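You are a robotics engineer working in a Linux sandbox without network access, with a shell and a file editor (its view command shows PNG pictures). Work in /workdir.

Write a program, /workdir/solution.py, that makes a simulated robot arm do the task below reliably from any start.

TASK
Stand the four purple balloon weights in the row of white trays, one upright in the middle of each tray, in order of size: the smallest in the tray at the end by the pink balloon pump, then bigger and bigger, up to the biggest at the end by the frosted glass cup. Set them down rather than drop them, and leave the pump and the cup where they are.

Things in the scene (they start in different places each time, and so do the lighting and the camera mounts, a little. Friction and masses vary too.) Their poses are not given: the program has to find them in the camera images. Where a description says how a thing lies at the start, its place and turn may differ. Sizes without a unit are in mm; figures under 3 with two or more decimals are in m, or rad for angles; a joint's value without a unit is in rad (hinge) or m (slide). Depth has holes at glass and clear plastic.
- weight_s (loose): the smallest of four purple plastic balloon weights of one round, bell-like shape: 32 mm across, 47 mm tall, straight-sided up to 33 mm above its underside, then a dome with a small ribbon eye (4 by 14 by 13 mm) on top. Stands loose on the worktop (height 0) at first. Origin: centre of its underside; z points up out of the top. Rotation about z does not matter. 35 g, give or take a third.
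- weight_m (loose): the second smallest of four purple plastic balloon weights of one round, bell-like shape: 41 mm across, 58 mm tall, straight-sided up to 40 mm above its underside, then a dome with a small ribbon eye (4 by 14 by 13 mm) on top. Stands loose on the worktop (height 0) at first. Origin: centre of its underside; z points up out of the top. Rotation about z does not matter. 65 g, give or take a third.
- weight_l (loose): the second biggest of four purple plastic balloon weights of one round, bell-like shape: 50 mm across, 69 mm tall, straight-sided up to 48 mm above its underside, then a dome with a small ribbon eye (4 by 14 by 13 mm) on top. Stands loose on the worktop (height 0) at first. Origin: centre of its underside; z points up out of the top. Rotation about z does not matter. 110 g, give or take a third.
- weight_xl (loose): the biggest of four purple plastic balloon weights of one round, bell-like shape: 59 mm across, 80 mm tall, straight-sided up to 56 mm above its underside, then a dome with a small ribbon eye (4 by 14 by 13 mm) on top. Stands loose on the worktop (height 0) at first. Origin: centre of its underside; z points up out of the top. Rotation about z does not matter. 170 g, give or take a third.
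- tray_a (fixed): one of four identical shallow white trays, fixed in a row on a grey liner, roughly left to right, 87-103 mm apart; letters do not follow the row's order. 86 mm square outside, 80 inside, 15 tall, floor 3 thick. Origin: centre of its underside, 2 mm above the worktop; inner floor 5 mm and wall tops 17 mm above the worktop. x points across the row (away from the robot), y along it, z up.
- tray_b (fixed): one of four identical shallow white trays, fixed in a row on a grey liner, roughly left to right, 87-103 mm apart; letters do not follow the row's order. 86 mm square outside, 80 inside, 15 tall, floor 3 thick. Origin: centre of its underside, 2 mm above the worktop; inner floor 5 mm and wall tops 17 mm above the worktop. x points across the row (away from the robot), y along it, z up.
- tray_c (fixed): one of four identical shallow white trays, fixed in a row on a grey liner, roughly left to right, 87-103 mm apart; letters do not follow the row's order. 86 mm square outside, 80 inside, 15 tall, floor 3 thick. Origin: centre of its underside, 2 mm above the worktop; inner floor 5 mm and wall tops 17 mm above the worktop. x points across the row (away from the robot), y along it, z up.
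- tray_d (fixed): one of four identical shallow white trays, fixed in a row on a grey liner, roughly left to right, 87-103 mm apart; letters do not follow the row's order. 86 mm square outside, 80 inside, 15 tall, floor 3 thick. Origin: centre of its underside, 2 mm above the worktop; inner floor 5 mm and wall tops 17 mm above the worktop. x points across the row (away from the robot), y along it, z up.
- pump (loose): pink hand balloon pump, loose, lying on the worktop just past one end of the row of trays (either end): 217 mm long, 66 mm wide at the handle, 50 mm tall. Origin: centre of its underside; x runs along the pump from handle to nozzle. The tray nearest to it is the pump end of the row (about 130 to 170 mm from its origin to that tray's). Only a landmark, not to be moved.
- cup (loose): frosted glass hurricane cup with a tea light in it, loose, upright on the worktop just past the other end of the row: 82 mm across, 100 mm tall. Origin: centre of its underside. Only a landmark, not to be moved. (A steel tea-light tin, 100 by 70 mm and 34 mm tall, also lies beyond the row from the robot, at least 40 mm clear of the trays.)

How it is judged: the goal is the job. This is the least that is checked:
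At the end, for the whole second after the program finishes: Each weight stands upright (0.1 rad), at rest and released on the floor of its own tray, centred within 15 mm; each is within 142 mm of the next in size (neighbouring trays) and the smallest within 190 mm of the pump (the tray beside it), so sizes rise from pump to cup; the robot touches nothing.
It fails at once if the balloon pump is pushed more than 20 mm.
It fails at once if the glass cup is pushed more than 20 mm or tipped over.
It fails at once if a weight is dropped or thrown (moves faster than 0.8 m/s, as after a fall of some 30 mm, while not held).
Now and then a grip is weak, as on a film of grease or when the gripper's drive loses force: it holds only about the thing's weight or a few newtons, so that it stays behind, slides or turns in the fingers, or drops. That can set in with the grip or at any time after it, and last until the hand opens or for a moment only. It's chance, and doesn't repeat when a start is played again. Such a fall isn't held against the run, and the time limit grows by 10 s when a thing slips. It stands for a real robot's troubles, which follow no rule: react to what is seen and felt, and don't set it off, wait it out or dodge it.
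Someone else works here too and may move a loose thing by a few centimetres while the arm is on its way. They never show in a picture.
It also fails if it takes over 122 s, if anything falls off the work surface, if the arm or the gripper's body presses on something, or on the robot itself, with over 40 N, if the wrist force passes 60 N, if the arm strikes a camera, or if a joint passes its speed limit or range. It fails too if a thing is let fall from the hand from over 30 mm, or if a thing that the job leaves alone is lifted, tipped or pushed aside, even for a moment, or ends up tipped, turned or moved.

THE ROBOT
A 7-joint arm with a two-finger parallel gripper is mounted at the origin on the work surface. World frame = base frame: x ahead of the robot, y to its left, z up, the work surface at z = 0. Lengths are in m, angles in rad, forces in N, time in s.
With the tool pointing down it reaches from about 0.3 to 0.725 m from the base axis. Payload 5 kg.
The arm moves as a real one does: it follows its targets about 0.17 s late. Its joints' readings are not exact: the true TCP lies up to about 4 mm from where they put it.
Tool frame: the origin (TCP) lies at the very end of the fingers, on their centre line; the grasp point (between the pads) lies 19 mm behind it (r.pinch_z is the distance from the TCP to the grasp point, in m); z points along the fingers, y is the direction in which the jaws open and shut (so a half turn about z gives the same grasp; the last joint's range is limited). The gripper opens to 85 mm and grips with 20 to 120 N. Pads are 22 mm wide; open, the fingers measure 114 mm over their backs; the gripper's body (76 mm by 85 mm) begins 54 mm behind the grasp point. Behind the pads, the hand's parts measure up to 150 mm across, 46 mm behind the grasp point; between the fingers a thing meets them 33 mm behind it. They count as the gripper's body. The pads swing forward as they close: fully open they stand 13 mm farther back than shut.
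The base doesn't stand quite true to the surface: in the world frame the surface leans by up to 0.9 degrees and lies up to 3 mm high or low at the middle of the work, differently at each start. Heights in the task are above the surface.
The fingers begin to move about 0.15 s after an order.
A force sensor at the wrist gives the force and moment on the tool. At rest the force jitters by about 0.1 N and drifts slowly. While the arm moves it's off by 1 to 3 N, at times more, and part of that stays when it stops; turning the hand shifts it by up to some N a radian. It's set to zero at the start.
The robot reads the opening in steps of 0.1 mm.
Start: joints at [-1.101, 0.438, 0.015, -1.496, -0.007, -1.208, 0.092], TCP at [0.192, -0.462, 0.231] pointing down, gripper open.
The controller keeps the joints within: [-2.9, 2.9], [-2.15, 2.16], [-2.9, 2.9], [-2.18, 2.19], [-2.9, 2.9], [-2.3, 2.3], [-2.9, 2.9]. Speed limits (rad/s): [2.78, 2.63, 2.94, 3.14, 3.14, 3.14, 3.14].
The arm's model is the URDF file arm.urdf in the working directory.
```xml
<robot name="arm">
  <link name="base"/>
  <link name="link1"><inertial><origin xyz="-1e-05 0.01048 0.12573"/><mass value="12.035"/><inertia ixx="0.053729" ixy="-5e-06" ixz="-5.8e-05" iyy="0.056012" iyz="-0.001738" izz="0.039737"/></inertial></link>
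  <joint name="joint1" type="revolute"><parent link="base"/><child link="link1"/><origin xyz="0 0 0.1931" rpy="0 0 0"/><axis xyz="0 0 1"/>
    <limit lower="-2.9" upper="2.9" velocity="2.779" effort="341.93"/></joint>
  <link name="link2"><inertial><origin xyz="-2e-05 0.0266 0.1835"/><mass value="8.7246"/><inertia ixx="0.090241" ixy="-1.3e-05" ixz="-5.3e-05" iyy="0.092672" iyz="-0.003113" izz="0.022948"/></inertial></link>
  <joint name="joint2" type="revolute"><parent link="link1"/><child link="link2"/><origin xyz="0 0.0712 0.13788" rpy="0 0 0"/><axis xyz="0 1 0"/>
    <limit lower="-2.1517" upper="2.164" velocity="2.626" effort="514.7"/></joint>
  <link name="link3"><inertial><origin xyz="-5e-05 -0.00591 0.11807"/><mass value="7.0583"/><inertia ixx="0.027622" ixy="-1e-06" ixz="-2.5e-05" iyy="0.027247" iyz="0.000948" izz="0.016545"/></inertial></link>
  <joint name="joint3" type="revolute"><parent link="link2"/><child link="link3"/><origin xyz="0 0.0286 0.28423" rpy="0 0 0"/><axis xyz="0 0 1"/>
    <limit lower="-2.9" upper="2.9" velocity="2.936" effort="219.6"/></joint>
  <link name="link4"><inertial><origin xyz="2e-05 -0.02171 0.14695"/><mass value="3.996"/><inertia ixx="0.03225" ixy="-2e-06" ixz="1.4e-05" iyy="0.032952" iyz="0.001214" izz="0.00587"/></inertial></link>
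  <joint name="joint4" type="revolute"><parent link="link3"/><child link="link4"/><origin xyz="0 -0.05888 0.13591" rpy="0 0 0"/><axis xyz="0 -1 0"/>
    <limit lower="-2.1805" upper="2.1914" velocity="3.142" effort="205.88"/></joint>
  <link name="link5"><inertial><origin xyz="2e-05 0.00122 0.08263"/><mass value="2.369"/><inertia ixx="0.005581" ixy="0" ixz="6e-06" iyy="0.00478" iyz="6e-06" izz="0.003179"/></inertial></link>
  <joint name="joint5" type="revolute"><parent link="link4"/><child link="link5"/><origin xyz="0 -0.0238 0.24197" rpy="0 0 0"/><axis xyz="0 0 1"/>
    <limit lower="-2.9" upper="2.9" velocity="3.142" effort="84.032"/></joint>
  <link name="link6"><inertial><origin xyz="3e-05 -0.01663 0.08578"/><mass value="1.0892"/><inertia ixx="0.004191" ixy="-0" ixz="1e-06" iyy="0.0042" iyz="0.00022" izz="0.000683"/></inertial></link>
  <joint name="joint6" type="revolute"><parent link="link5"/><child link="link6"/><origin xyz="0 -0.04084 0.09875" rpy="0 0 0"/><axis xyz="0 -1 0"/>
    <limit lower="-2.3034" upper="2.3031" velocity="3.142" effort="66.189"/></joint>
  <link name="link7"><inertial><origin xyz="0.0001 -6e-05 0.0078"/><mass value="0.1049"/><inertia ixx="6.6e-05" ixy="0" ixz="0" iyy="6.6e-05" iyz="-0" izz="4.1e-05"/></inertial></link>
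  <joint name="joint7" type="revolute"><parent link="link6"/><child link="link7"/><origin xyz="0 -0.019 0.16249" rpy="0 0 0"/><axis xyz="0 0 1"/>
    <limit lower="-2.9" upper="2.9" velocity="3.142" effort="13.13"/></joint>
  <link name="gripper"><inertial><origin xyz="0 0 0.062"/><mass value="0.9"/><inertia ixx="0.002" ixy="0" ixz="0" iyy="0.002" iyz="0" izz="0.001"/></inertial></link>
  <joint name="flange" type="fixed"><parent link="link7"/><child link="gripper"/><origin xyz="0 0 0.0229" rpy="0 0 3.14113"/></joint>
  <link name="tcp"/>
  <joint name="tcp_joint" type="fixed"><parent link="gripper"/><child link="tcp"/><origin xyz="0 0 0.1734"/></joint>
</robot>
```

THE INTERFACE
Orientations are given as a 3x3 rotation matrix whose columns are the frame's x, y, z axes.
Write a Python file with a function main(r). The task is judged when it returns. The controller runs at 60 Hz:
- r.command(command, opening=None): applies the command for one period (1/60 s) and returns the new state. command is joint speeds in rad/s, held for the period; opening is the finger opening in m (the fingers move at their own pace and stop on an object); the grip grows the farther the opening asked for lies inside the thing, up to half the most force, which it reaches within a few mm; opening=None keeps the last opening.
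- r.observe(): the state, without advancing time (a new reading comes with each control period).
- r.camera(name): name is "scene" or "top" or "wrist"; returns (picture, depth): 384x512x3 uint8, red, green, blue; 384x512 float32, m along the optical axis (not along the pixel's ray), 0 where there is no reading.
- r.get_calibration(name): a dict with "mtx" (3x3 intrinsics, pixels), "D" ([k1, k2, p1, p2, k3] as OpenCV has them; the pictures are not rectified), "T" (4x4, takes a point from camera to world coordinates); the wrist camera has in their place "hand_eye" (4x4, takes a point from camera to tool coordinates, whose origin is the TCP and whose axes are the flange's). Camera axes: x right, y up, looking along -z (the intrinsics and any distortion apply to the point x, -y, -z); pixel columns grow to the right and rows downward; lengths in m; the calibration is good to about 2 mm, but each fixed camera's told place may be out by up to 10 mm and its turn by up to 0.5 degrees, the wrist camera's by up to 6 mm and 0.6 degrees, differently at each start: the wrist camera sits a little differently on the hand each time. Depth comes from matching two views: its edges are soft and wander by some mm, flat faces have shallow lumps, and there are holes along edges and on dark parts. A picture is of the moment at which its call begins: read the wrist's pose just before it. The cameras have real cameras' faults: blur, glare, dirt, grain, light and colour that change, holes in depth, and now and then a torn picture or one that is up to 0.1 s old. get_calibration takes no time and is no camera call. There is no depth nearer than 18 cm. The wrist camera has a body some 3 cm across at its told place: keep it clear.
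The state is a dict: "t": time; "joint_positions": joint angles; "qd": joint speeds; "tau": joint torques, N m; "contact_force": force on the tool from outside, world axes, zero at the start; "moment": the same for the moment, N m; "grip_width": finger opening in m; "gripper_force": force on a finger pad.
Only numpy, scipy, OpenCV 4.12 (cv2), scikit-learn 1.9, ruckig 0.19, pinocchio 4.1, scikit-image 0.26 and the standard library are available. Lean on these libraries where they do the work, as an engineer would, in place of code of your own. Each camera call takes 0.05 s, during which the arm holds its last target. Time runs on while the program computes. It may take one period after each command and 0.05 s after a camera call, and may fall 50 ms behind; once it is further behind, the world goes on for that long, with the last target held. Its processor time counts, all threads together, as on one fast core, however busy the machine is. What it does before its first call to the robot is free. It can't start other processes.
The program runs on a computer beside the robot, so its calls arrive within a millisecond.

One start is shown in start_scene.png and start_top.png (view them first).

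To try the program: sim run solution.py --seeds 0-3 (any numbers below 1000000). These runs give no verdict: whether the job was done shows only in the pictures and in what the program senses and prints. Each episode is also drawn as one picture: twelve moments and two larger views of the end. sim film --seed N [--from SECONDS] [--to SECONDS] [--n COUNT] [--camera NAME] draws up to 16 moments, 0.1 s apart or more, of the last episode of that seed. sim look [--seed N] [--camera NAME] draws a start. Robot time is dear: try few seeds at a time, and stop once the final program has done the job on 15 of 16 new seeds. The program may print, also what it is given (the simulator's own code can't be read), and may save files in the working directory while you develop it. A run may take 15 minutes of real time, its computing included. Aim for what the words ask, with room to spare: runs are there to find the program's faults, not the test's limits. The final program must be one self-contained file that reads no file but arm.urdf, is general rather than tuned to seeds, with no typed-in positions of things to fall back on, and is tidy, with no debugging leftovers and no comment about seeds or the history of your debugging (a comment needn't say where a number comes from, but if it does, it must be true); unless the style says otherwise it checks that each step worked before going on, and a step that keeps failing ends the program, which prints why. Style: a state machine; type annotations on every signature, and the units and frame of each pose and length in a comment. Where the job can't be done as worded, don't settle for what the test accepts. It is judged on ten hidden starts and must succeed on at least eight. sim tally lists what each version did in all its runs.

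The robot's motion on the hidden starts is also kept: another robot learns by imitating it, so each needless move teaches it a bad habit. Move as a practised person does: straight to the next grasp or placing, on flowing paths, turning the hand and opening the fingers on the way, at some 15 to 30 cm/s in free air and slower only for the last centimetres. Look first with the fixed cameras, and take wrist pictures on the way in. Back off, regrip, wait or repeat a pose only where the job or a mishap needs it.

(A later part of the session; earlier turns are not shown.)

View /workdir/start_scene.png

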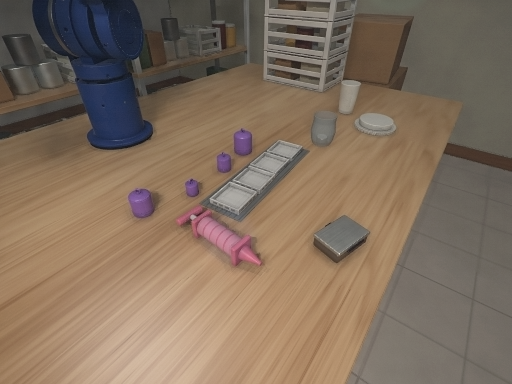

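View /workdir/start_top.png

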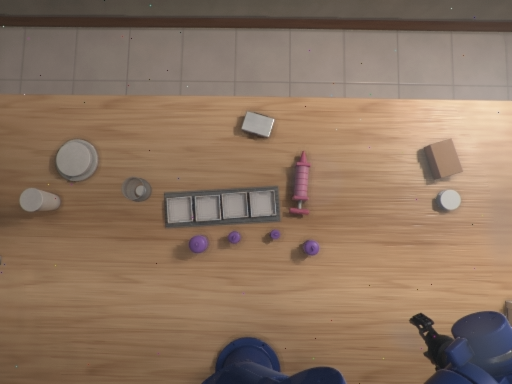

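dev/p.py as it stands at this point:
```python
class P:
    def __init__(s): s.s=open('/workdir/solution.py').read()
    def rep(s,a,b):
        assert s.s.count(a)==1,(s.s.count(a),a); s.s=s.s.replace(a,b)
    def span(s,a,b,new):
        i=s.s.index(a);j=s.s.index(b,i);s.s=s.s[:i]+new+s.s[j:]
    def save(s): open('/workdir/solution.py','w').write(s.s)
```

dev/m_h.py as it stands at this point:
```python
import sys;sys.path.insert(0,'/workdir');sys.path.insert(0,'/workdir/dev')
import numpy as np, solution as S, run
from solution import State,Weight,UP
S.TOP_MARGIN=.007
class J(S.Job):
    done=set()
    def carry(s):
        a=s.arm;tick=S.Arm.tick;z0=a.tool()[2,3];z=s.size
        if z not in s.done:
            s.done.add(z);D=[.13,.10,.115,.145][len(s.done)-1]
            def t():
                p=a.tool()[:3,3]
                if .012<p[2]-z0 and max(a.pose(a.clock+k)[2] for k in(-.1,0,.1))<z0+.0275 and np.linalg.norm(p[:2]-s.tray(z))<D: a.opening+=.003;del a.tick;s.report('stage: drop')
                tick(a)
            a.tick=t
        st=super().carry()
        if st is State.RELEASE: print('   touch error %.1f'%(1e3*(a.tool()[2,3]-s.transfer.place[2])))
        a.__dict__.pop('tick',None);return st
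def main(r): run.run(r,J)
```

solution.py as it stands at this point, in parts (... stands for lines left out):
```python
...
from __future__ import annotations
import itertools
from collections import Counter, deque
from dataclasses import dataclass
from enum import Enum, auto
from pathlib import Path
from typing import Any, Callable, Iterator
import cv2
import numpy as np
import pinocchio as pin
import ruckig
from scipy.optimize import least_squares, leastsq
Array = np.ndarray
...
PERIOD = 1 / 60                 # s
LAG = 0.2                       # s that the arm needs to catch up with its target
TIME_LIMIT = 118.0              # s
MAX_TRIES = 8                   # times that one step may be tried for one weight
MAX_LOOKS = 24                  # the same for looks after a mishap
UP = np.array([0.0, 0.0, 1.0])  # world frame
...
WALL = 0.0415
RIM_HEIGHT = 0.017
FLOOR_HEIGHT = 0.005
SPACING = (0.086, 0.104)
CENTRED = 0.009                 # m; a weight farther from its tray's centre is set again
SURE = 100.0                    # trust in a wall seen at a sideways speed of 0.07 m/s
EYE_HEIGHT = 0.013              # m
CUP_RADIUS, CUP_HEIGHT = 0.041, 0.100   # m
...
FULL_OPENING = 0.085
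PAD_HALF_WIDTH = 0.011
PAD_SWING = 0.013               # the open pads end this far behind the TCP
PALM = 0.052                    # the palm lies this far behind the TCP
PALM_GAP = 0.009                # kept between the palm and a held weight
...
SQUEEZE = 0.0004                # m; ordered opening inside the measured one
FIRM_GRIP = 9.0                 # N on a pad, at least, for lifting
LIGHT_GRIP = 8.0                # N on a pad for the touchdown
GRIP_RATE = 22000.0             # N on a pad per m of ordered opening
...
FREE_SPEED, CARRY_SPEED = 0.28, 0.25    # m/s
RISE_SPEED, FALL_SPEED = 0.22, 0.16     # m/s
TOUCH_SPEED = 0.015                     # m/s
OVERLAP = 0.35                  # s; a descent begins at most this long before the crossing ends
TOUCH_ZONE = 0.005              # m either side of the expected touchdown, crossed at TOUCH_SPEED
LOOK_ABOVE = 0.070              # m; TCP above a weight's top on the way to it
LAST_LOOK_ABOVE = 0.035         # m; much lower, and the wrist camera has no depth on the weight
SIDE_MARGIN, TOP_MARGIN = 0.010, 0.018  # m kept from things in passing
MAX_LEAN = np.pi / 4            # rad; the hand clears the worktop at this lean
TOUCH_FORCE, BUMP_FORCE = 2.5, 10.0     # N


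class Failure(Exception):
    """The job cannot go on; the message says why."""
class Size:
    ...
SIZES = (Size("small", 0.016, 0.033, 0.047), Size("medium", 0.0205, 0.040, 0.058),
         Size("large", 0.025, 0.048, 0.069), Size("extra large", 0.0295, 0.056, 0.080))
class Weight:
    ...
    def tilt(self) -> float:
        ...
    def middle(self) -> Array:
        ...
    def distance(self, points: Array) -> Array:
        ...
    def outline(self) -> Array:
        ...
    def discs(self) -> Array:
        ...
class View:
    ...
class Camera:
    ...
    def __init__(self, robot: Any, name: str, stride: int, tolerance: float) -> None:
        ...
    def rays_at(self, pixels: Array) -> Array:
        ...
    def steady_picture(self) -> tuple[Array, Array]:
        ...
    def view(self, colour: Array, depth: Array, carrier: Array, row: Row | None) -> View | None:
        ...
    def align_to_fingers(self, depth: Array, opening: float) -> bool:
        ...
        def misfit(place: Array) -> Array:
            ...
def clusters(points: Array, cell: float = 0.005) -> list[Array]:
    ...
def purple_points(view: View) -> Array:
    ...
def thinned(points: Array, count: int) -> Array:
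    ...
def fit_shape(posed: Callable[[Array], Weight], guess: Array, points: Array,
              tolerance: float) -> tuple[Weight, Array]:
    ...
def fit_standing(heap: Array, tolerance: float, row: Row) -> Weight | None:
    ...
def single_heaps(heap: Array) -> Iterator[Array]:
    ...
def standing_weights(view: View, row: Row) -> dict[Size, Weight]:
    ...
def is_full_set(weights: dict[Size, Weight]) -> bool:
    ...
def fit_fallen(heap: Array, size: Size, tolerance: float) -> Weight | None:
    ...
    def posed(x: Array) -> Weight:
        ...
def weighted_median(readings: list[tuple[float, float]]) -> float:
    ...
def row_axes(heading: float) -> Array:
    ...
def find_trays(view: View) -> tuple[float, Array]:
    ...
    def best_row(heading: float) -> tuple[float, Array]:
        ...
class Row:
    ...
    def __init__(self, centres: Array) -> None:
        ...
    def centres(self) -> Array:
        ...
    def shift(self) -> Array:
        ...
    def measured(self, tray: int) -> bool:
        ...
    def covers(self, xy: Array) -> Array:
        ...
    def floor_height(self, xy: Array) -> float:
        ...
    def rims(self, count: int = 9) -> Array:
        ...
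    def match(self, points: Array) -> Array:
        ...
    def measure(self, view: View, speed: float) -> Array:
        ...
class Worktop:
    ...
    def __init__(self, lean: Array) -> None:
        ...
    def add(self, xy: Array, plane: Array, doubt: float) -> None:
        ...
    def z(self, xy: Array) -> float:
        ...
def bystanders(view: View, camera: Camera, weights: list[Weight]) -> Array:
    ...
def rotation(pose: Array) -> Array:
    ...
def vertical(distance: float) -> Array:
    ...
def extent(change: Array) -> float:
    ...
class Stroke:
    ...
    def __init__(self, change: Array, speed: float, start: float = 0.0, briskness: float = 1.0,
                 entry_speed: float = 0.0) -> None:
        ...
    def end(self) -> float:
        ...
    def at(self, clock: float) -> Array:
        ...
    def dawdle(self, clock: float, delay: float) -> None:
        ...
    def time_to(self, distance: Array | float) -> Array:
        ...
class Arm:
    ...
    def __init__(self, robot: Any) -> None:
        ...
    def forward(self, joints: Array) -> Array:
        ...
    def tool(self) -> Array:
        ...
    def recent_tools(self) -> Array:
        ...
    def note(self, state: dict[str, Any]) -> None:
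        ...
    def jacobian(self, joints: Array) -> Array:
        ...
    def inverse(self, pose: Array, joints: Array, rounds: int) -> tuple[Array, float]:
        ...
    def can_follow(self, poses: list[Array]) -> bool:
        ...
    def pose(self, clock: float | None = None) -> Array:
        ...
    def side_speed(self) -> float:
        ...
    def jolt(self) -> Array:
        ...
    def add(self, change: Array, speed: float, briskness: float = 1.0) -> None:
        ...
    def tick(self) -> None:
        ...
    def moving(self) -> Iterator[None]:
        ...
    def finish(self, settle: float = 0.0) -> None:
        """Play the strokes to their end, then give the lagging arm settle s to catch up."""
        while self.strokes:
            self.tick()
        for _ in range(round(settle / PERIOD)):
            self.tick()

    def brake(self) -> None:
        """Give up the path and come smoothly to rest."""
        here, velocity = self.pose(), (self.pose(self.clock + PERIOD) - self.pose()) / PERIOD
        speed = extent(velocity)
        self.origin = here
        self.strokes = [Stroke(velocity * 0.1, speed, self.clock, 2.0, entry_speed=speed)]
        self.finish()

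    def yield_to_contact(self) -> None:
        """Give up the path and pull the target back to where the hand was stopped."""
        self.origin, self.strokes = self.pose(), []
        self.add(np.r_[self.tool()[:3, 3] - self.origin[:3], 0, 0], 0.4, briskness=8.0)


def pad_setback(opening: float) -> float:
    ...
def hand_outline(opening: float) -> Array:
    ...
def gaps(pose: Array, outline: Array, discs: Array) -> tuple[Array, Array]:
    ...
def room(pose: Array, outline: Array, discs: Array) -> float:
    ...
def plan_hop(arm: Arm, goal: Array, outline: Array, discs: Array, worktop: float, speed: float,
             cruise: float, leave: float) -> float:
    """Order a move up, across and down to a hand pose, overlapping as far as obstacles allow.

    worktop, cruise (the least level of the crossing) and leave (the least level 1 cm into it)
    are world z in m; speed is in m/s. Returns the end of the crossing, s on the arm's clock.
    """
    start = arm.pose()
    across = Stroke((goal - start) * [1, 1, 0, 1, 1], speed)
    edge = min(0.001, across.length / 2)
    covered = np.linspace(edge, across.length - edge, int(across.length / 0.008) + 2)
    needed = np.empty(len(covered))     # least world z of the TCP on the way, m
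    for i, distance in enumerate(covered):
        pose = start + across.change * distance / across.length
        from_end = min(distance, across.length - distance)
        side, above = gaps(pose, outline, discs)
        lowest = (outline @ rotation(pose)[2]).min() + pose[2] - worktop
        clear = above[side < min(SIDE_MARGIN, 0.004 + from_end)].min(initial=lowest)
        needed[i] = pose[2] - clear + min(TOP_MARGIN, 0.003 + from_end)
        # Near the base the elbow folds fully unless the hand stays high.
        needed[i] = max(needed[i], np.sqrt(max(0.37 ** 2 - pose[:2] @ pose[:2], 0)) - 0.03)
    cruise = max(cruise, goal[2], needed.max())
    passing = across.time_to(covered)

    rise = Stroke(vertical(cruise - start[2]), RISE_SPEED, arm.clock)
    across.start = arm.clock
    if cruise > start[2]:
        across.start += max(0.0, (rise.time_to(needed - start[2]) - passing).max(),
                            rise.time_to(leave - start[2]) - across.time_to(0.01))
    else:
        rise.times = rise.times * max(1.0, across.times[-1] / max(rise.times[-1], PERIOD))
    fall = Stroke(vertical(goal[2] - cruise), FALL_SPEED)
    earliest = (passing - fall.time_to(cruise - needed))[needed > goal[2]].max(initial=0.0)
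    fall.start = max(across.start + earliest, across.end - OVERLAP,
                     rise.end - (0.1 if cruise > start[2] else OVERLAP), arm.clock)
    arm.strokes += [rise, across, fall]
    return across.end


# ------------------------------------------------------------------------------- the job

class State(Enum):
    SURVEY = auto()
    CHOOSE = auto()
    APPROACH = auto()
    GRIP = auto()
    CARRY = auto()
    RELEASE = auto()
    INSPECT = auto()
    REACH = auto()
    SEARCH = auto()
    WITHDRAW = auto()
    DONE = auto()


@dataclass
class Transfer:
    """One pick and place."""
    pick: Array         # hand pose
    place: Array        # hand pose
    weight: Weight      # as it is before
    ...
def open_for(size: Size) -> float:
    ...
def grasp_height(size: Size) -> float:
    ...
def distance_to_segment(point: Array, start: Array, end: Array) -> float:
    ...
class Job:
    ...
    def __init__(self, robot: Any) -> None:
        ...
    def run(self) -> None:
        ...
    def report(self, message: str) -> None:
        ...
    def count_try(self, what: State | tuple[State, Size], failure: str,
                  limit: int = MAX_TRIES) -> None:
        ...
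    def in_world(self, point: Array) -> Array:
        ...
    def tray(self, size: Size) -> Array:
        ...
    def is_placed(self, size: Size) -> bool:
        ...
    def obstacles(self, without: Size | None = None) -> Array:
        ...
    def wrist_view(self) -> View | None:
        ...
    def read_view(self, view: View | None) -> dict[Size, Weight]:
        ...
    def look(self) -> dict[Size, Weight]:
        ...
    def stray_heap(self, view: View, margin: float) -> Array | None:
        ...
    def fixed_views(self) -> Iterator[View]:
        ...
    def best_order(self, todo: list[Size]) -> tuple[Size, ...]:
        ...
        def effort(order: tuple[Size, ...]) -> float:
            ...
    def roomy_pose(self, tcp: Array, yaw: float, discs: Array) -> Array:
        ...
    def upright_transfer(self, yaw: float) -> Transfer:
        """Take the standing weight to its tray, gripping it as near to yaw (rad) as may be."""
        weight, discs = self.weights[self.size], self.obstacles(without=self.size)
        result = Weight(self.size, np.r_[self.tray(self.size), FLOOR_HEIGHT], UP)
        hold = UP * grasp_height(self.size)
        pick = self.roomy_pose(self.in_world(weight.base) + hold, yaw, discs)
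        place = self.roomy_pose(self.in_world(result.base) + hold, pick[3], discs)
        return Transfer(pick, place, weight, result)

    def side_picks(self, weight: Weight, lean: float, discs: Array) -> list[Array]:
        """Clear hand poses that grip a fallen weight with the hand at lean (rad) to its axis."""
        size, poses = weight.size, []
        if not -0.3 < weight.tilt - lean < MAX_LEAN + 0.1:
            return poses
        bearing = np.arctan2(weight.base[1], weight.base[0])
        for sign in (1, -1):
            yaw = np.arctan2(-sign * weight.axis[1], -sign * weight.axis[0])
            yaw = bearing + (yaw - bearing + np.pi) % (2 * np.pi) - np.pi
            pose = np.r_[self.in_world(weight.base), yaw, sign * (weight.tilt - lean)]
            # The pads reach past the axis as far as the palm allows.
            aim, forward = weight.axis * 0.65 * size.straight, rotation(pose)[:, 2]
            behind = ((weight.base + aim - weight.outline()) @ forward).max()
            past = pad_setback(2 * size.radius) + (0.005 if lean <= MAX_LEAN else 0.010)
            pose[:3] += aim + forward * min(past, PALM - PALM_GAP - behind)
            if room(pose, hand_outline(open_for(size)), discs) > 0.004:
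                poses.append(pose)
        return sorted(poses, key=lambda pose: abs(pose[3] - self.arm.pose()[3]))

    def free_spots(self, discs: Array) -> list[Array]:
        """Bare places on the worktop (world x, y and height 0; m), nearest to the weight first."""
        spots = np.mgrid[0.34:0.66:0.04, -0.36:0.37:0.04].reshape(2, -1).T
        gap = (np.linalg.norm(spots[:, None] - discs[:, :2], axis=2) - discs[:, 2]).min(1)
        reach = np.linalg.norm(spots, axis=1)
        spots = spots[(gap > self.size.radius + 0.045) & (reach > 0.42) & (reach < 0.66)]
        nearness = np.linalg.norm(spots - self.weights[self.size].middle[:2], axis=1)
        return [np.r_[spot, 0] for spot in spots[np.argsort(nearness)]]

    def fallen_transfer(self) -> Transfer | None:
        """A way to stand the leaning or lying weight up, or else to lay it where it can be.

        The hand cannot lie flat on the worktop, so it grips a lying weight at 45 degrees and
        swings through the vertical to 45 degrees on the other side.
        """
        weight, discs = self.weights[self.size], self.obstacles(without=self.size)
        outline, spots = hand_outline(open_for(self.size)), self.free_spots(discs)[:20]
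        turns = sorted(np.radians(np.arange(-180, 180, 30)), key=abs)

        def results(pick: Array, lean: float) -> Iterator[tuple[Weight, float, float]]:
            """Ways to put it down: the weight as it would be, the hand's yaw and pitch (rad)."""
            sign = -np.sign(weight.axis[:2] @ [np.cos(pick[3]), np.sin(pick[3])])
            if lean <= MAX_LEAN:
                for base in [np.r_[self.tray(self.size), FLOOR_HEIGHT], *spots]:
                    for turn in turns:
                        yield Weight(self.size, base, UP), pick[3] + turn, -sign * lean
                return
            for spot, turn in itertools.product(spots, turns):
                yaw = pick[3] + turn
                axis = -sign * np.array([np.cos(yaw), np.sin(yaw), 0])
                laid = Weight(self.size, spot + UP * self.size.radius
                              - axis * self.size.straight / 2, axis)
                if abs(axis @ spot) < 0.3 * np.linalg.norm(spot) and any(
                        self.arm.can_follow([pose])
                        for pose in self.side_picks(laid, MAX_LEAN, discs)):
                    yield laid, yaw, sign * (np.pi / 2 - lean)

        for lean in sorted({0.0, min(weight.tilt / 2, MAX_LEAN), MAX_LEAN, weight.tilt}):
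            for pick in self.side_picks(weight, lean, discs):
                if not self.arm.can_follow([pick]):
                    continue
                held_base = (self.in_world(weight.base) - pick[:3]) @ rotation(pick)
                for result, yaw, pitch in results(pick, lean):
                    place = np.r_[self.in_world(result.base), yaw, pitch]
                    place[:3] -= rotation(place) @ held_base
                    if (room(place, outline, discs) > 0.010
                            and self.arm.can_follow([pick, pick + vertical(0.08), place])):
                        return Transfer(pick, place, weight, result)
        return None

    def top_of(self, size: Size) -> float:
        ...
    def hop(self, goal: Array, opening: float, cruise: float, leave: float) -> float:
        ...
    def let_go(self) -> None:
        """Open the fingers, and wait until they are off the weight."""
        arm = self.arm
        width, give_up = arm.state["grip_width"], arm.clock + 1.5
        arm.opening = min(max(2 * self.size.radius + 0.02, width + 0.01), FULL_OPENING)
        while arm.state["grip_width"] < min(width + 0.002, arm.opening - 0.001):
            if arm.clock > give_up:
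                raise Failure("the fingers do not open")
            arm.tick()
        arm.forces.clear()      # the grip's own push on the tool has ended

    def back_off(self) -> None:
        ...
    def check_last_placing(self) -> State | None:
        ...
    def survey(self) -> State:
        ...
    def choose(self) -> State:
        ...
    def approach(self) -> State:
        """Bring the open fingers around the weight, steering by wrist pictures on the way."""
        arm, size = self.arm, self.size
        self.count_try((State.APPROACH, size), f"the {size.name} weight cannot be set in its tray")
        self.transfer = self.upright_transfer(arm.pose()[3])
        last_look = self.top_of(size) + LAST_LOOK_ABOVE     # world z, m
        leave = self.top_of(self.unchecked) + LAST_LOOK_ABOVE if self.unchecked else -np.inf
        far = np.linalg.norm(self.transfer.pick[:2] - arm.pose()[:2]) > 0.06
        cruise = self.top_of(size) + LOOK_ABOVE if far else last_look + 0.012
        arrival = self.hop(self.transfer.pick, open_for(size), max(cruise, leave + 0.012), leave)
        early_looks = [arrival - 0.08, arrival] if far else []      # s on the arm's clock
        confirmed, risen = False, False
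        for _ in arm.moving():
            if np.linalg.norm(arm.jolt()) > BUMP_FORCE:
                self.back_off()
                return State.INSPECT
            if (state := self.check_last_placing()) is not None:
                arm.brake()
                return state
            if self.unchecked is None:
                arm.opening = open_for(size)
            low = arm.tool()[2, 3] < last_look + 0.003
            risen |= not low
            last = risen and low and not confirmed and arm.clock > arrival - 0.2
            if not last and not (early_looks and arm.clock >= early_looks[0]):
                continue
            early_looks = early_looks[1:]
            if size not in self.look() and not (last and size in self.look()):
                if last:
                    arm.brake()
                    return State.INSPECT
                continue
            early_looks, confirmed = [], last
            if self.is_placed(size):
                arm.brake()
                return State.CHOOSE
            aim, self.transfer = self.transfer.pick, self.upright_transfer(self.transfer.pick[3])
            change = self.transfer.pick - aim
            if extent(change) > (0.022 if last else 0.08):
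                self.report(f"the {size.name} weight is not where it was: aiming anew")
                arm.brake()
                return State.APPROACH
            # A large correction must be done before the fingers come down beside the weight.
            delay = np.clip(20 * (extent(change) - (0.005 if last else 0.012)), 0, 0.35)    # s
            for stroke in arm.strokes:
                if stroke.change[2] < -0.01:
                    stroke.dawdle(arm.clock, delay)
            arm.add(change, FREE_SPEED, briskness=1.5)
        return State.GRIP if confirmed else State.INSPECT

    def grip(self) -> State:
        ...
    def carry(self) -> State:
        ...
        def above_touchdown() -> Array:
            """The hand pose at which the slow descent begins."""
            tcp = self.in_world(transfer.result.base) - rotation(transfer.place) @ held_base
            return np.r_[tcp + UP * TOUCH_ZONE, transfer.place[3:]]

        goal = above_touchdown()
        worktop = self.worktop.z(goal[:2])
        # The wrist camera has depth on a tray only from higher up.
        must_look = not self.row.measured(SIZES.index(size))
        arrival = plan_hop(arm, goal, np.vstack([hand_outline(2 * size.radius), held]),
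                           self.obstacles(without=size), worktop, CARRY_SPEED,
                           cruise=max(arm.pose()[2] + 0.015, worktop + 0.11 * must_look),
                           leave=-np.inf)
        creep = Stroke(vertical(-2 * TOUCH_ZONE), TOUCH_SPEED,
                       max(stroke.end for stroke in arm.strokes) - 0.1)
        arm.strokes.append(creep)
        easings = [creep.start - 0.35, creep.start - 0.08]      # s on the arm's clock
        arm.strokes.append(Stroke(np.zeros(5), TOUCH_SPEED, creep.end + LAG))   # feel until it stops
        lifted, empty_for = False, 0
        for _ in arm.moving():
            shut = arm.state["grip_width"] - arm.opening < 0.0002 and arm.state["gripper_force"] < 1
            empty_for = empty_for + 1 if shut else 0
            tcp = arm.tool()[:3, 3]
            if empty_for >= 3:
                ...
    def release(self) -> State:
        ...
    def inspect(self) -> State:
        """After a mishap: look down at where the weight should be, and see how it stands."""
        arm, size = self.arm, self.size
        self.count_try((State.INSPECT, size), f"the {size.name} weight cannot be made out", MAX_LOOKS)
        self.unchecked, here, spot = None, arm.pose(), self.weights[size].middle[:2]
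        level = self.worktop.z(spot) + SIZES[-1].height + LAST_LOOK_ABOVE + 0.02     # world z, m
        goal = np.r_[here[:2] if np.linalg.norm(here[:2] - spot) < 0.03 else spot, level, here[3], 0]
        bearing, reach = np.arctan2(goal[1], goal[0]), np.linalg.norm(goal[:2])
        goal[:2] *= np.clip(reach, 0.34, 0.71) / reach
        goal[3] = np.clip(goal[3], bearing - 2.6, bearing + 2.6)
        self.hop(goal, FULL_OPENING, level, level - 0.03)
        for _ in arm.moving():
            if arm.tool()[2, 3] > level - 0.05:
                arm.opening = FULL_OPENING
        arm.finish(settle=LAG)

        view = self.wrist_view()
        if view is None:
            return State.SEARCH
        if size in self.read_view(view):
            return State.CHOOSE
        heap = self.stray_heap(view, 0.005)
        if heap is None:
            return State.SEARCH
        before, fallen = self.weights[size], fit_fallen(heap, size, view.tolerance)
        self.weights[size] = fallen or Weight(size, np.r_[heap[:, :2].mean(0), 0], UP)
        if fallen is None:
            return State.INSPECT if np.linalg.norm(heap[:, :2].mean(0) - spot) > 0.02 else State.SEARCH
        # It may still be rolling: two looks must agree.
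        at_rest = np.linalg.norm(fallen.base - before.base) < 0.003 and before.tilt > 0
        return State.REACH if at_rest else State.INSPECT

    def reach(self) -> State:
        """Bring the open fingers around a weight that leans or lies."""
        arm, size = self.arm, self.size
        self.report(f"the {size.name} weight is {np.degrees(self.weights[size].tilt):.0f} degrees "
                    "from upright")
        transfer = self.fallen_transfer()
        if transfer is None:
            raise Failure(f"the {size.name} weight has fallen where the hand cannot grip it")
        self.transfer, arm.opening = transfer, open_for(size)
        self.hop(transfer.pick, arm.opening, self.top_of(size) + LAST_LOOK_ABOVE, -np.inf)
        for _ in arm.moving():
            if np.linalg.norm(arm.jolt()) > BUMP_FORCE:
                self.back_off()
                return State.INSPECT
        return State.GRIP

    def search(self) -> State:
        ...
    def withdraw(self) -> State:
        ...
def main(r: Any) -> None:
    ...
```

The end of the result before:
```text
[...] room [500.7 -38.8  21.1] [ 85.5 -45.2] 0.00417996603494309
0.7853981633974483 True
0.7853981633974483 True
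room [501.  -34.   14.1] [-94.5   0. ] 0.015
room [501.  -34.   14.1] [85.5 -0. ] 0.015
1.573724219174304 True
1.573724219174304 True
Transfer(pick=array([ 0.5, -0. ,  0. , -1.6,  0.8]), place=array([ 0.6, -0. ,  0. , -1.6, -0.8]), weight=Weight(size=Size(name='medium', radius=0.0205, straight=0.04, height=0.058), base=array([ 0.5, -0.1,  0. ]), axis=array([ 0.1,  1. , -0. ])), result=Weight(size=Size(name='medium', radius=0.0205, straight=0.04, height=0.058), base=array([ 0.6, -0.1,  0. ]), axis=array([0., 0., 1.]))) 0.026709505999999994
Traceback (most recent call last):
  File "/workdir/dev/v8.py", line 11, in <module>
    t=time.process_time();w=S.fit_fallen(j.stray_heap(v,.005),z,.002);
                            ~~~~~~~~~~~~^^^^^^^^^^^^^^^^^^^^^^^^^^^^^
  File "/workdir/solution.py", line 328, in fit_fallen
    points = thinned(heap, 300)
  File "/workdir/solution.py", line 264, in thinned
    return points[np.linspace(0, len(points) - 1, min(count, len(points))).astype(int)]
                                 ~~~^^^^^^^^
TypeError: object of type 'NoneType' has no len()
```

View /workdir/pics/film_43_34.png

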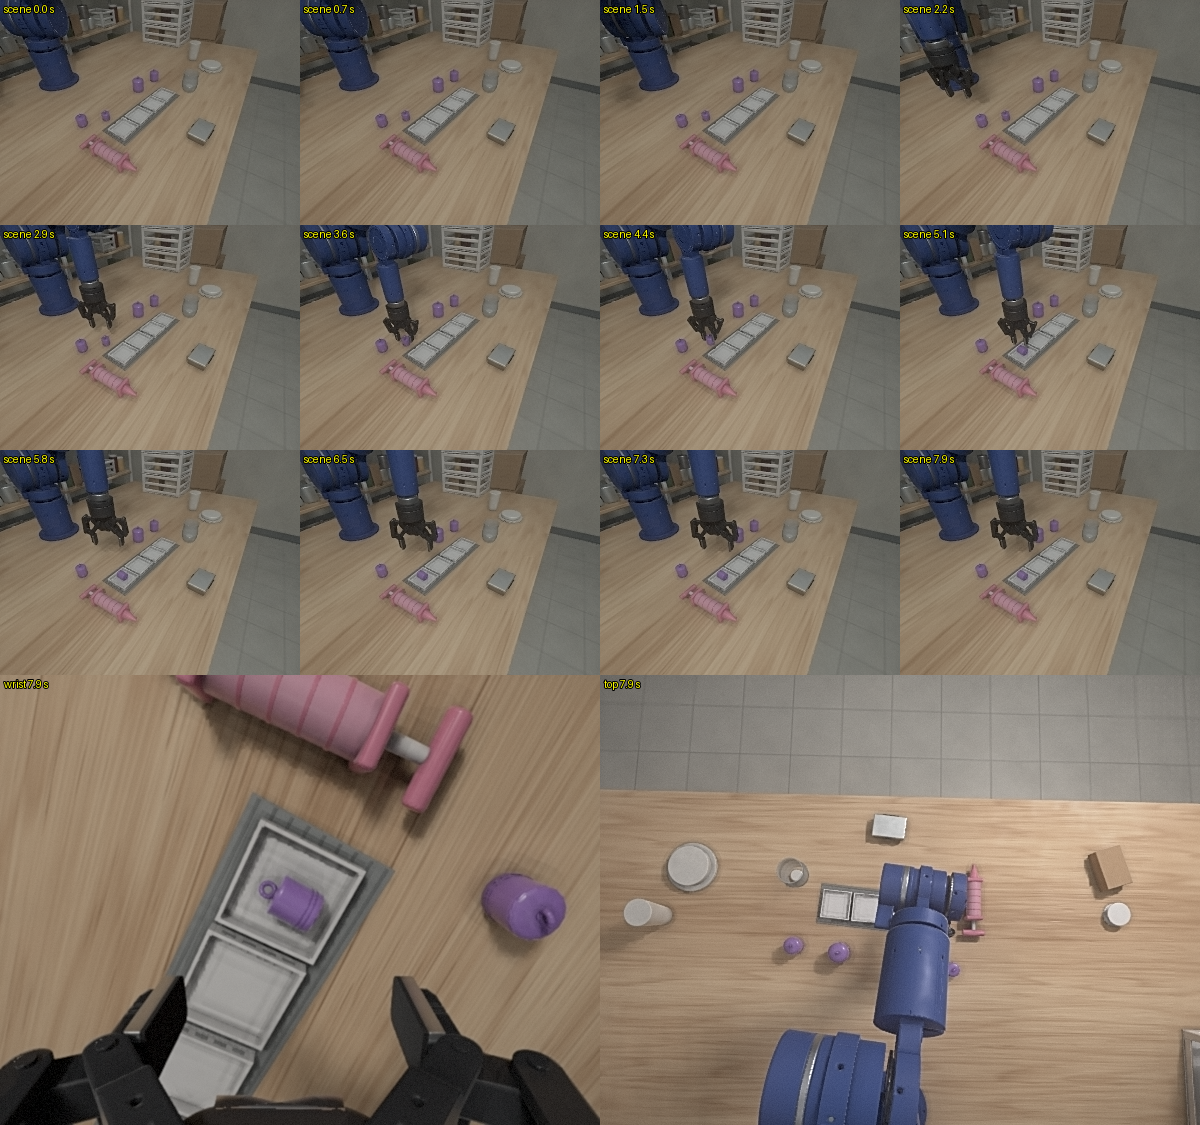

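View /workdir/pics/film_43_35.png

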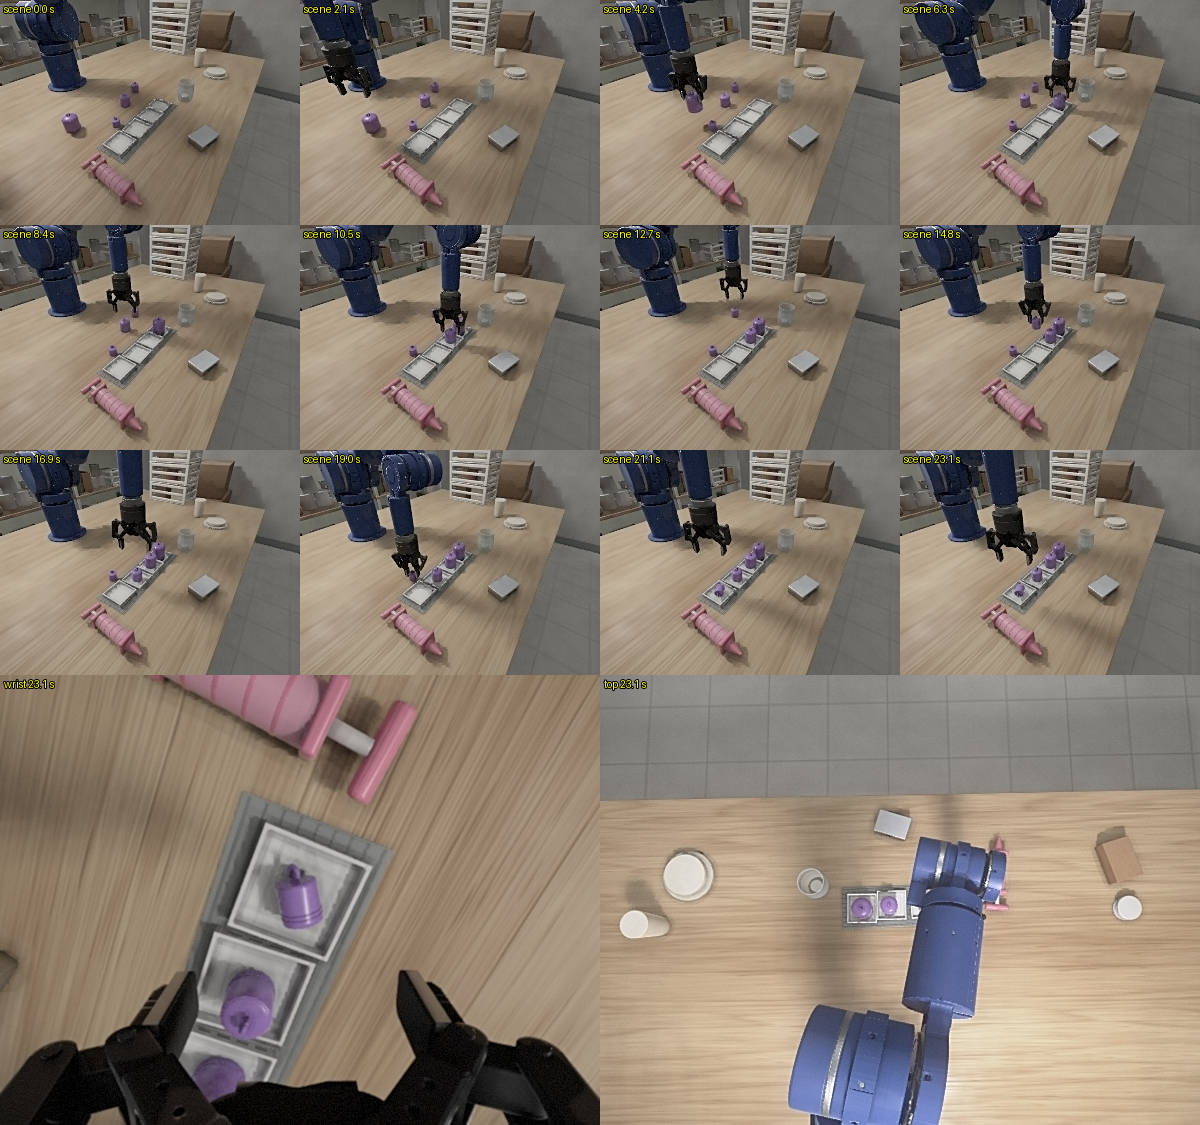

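```bash
cd /workdir; cat > dev/patch12.py <<'E'
from p import P
p=P();rep=p.rep
p.span("    def side_picks","    def free_spots",'''    def side_picks(self, weight: Weight, lean: float, discs: Array,
                   least_room: float) -> Iterator[tuple[Array, float]]:
        """Hand poses and openings (m) that grip a fallen weight at lean (rad) to its axis.

        Each is within reach and at least least_room (m) from the discs; the surest come first.
        """
        size, bearing = weight.size, np.arctan2(weight.base[1], weight.base[0])
        if not -0.3 < weight.tilt - lean < MAX_LEAN + 0.1:
            return
        poses = []
        for sign in (1, -1):
            yaw = np.arctan2(-sign * weight.axis[1], -sign * weight.axis[0])
            yaw = bearing + (yaw - bearing + np.pi) % (2 * np.pi) - np.pi
            poses.append(np.r_[self.in_world(weight.base), yaw, sign * (weight.tilt - lean)])
        poses.sort(key=lambda pose: abs(pose[3] - self.arm.pose()[3]))
        aim = weight.axis * 0.65 * size.straight
        depths = (0.005,) if lean <= MAX_LEAN else (0.010, 0.005, 0.002)    # pads past the axis, m
        for depth, opening, pose in itertools.product(
                depths, (open_for(size), 2 * size.radius + 0.010), poses):
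            forward = rotation(pose)[:, 2]
            behind = ((weight.base + aim - weight.outline()) @ forward).max()
            past = min(pad_setback(2 * size.radius) + depth, PALM - PALM_GAP - behind)
            pick = pose + np.r_[aim + forward * past, 0, 0]
            if room(pick, hand_outline(opening), discs) > least_room and self.arm.can_follow([pick]):
                yield pick, opening

''')
rep('''any(
                        self.arm.can_follow([pose])
                        for pose in self.side_picks(laid, MAX_LEAN, discs)):''','''any(
                        self.side_picks(laid, MAX_LEAN, discs, 0.014)):''')
rep('''            for pick in self.side_picks(weight, lean, discs):
                if not self.arm.can_follow([pick]):
                    continue
''','''            for pick, opening in itertools.islice(self.side_picks(weight, lean, discs, 0.004), 2):
''')
rep("return Transfer(pick, place, weight, result)\n        return None","return Transfer(pick, place, opening, weight, result)\n        return None")
rep("        return Transfer(pick, place, weight, result)","        return Transfer(pick, place, open_for(self.size), weight, result)")
rep("    weight: Weight      # as it is before","    opening: float      # m, on the way down around the weight\n    weight: Weight      # as it is before")
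rep("self.transfer, arm.opening = transfer, open_for(size)","self.transfer, arm.opening = transfer, transfer.opening")
rep("max(2 * self.size.radius + 0.02, width + 0.01)","max(self.transfer.opening - 0.006, width + 0.008)")
rep("self.free_spots(discs)[:20]","self.free_spots(discs)[:40]")
rep("= 0.010, 0.018  #","= 0.010, 0.023  #")
p.span("    def brake(self)","    def yield_to_contact",'''    def brake(self, climb: float = 0.0) -> None:
        """Give up the path and come smoothly to rest, rising by climb (m) meanwhile."""
        here, velocity = self.pose(), (self.pose(self.clock + PERIOD) - self.pose()) / PERIOD
        speed = extent(velocity)
        self.origin = here
        self.strokes = [Stroke(velocity * 0.1, speed, self.clock, 2.0, entry_speed=speed)]
        self.add(vertical(climb), RISE_SPEED, briskness=2.0)
        self.finish()

''')
rep('''            if empty_for >= 3:''','''            if empty_for >= 2:''')
rep('''UP)
                arm.brake()
                return State.INSPECT
            if not lifted''','''UP)
                arm.opening = 2 * size.radius + 0.016
                arm.brake(climb=max(worktop + INSPECT_HEIGHT - arm.pose()[2], 0))
                return State.INSPECT
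            if not lifted''')
rep("self.worktop.z(spot) + SIZES[-1].height + LAST_LOOK_ABOVE + 0.02 ","self.worktop.z(spot) + INSPECT_HEIGHT ")
rep("SIDE_MARGIN, TOP_MARGIN =","INSPECT_HEIGHT = 0.135          # m; TCP height from which any weight shows well\nSIDE_MARGIN, TOP_MARGIN =")
p.save()
E
python3 dev/patch12.py; sed -i 's/S.TOP_MARGIN=.007/S.TOP_MARGIN=.009/; s/z0+.0275/z0+.029/' dev/m_h.py; sim run dev/m_h.py --seeds 33-36 | grep -v drawn
cat > dev/scan.py <<'E'
import pickle,glob,numpy as np
for f in sorted(glob.glob('/workdir/data/run_*')):
    L=pickle.load(open(f,'rb'))['log'];g=[(l[0]['t'],l[0]['gripper_force'],l[0]['grip_width']-l[1]) for l in L if l[2]=='carry'];g=np.array(g)
    w=g[(g[:,1]<4.5)&(g[:,2]>.0002)]
    if len(w): print(f,len(w),w[[0,-1]])
E
python3 dev/scan.py
```

```text
seed 33: stopped at 34.73 s: the force at the wrist passed 60 N (34.73 s, 0.06 s of it while the program computed)
  peaks (forces smoothed over 0.04 s; joint_speed as a share of its limit): {'wrist_N': 60.46, 'joint_speed': 0.4}; upsets: ['weight_s was moved 18 mm at 20.4 s']
  printed:
    /workdir/data/run_1413420861.pkl
      4.5 s  stage: drop
      4.7 s  the extra large weight slipped out of the fingers
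       touch error 0.4
     10.1 s  the extra large weight stands 3.7 mm from its tray's centre
     12.9 s  stage: drop
     13.1 s  the large weight slipped out of the fingers
     15.4 s  the large weight is 90 degrees from upright
       touch error -0.6
       touch error 0.5
     27.3 s  the large weight stands 3.4 mm from its tray's centre
     29.7 s  stage: drop
     29.9 s  the medium weight slipped out of the fingers
     32.3 s  the medium weight is 91 degrees from upright
     34.6 s  no firm grip on the medium weight
    surv@0.0 choo@0.0 appr@0.0 grip@3.2 carr@3.6 insp@5.2 choo@6.1 appr@6.1 grip@7.0 carr@7.4 rele@9.2 choo@9.4 appr@9.4 grip@11.6 carr@12.0 insp@13.7 insp@14.5 reac@15.4 grip@17.3 carr@17.7 rele@21.1 insp@21.3 choo@23.3 appr@23.3 grip@24.3 carr@24.7 rele@26.4 choo@26.6 appr@26.6 grip@28.8 carr@29.2 insp@30.5 insp@31.3 reac@32.3 grip@34.3
seed 34: stopped at 76.08 s: the program stopped with an error, or used up its computing time (76.08 s, 0.13 s of it while the program computed)
  peaks (forces smoothed over 0.04 s; joint_speed as a share of its limit): {'wrist_N': 31.71, 'joint_speed': 0.59}
  printed:
    Traceback (most recent call last):
      File "/workdir/dev/m_h.py", line 19, in main
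        def main(r): run.run(r,J)
                     ~~~~~~~^^^^^
      File "/workdir/dev/run.py", line 22, in run
        pickle.dump(dict(log=R.log,pics=R.pics,cal={n:c.calibration for n,c in (('top',j.top),('scene',j.scene),('wrist',j.wrist))}),open(name,'wb'))
        ~~~~~~~~~~~^^^^^^^^^^^^^^^^^^^^^^^^^^^^^^^^^^^^^^^^^^^^^^^^^^^^^^^^^^^^^^^^^^^^^^^^^^^^^^^^^^^^^^^^^^^^^^^^^^^^^^^^^^^^^^^^^^^^^^^^^^^^^^^^^^
    OSError: [Errno 27] File too large
    /workdir/data/run_1413269944.pkl
      4.2 s  stage: drop
      4.3 s  the small weight slipped out of the fingers
      6.7 s  the small weight is 91 degrees from upright
       touch error -0.4
     12.8 s  the small weight is 91 degrees from upright
       touch error 4.0
       touch error 0.0
     24.2 s  the small weight stands 4.0 mm from its tray's centre
     27.0 s  stage: drop
     27.2 s  the medium weight slipped out of the fingers
     29.6 s  the medium weight is 91 degrees from upright
       touch error 4.6
     40.8 s  stage: drop
     41.0 s  the large weight slipped out of the fingers
     43.4 s  the large weight is 90 degrees from upright
       touch error 0.2
     47.8 s  the large weight is 90 degrees from upright
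     53.7 s  no touchdown felt with the large weight
       touch error -3.3
     58.6 s  stage: drop
     58.8 s  the extra large weight slipped out of the fingers
       touch error 0.6
     64.2 s  the extra large weight stands 1.5 mm from its tray's centre
     76.0 s  all four weights stand in their trays
    surv@0.0 choo@0.0 appr@0.0 grip@3.3 carr@3.7 insp@5.0 insp@5.8 reac@6.7 grip@8.4 carr@9.0 rele@11.5 insp@11.7 reac@12.8 grip@14.6 carr@15.2 rele@17.9 insp@18.1 choo@20.1 appr@20.1 grip@21.2 carr@21.7 rele@23.4 choo@23.6 appr@23.6 grip@25.6 carr@26.0 insp@27.8 insp@28.6 reac@29.6 grip@31.4 carr@31.8 rele@35.0 insp@35.1 choo@37.0 appr@37.0 grip@39.4 carr@39.8 insp@41.5 insp@42.4 reac@43.4 grip@44.4 carr@44.8 rele@46.5 insp@46.7 reac@47.8 grip@49.7 carr@50.0 rele@53.7 insp@53.9 choo@55.9 appr@55.9 grip@57.7 carr@58.1 insp@59.3 choo@60.2 appr@60.2 grip@61.1 carr@61.5 rele@63.3 choo@63.5 appr@63.5 insp@69.8 sear@74.4 insp@74.4 choo@75.7 with@75.7
seed 35: ran (13.51 s, 0.14 s of it while the program computed)
  peaks (forces smoothed over 0.04 s; joint_speed as a share of its limit): {'wrist_N': 20.25, 'joint_speed': 0.31}; upsets: ['weight_s was moved 22 mm at 1.7 s']
  printed:
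    /workdir/data/run_1413110591.pkl
      5.5 s  stage: drop
      5.7 s  the extra large weight slipped out of the fingers
      9.6 s  stage: drop
      9.8 s  the large weight slipped out of the fingers
     12.1 s  the large weight is 91 degrees from upright
    STOPPED the large weight has fallen where the hand cannot grip it
    surv@0.0 choo@0.0 appr@0.0 grip@2.8 carr@3.2 insp@6.3 choo@6.7 appr@6.7 grip@8.5 carr@8.9 insp@10.3 insp@11.2 reac@12.1
seed 36: ran (58.79 s, 0.11 s of it while the program computed)
  peaks (forces smoothed over 0.04 s; joint_speed as a share of its limit): {'wrist_N': 25.52, 'joint_speed': 0.4}
  printed:
    /workdir/data/run_1412785832.pkl
      4.1 s  stage: drop
      4.3 s  the small weight slipped out of the fingers
       touch error -0.8
      9.8 s  the small weight stands 0.3 mm from its tray's centre
     12.4 s  stage: drop
     12.5 s  the medium weight slipped out of the fingers
     14.9 s  the medium weight is 90 degrees from upright
       touch error 0.8
     20.9 s  the medium weight is 90 degrees from upright
       touch error 1.6
     31.5 s  stage: drop
     31.7 s  the large weight slipped out of the fingers
     34.1 s  the large weight is 90 degrees from upright
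       touch error 0.7
     40.8 s  the large weight is 90 degrees from upright
       touch error 2.2
     51.2 s  stage: drop
     51.4 s  the extra large weight slipped out of the fingers
       touch error -0.2
     57.3 s  the extra large weight stands 2.7 mm from its tray's centre
     57.3 s  all four weights stand in their trays
    surv@0.0 choo@0.0 appr@0.0 grip@3.1 carr@3.6 insp@4.9 choo@5.8 appr@5.8 grip@6.9 carr@7.3 rele@9.0 choo@9.2 appr@9.2 grip@11.3 carr@11.7 insp@13.1 insp@14.0 reac@14.9 grip@16.6 carr@17.0 rele@19.6 insp@19.8 reac@20.9 grip@22.7 carr@23.2 rele@26.5 insp@26.7 choo@28.6 appr@28.6 grip@30.5 carr@30.9 insp@32.2 insp@33.1 reac@34.1 grip@36.3 carr@36.7 rele@39.2 insp@39.4 insp@40.5 reac@40.8 grip@42.7 carr@43.0 rele@46.3 insp@46.4 choo@48.4 appr@48.4 grip@50.3 carr@50.7 insp@51.9 choo@52.8 appr@52.8 grip@53.9 carr@54.3 rele@56.1 choo@56.3 with@56.3
4 run
Traceback (most recent call last):
  File "/workdir/dev/scan.py", line 3, in <module>
    L=pickle.load(open(f,'rb'))['log'];g=[(l[0]['t'],l[0]['gripper_force'],l[0]['grip_width']-l[1]) for l in L if l[2]=='carry'];g=np.array(g)
      ~~~~~~~~~~~^^^^^^^^^^^^^^
_pickle.UnpicklingError: pickle data was truncated
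```

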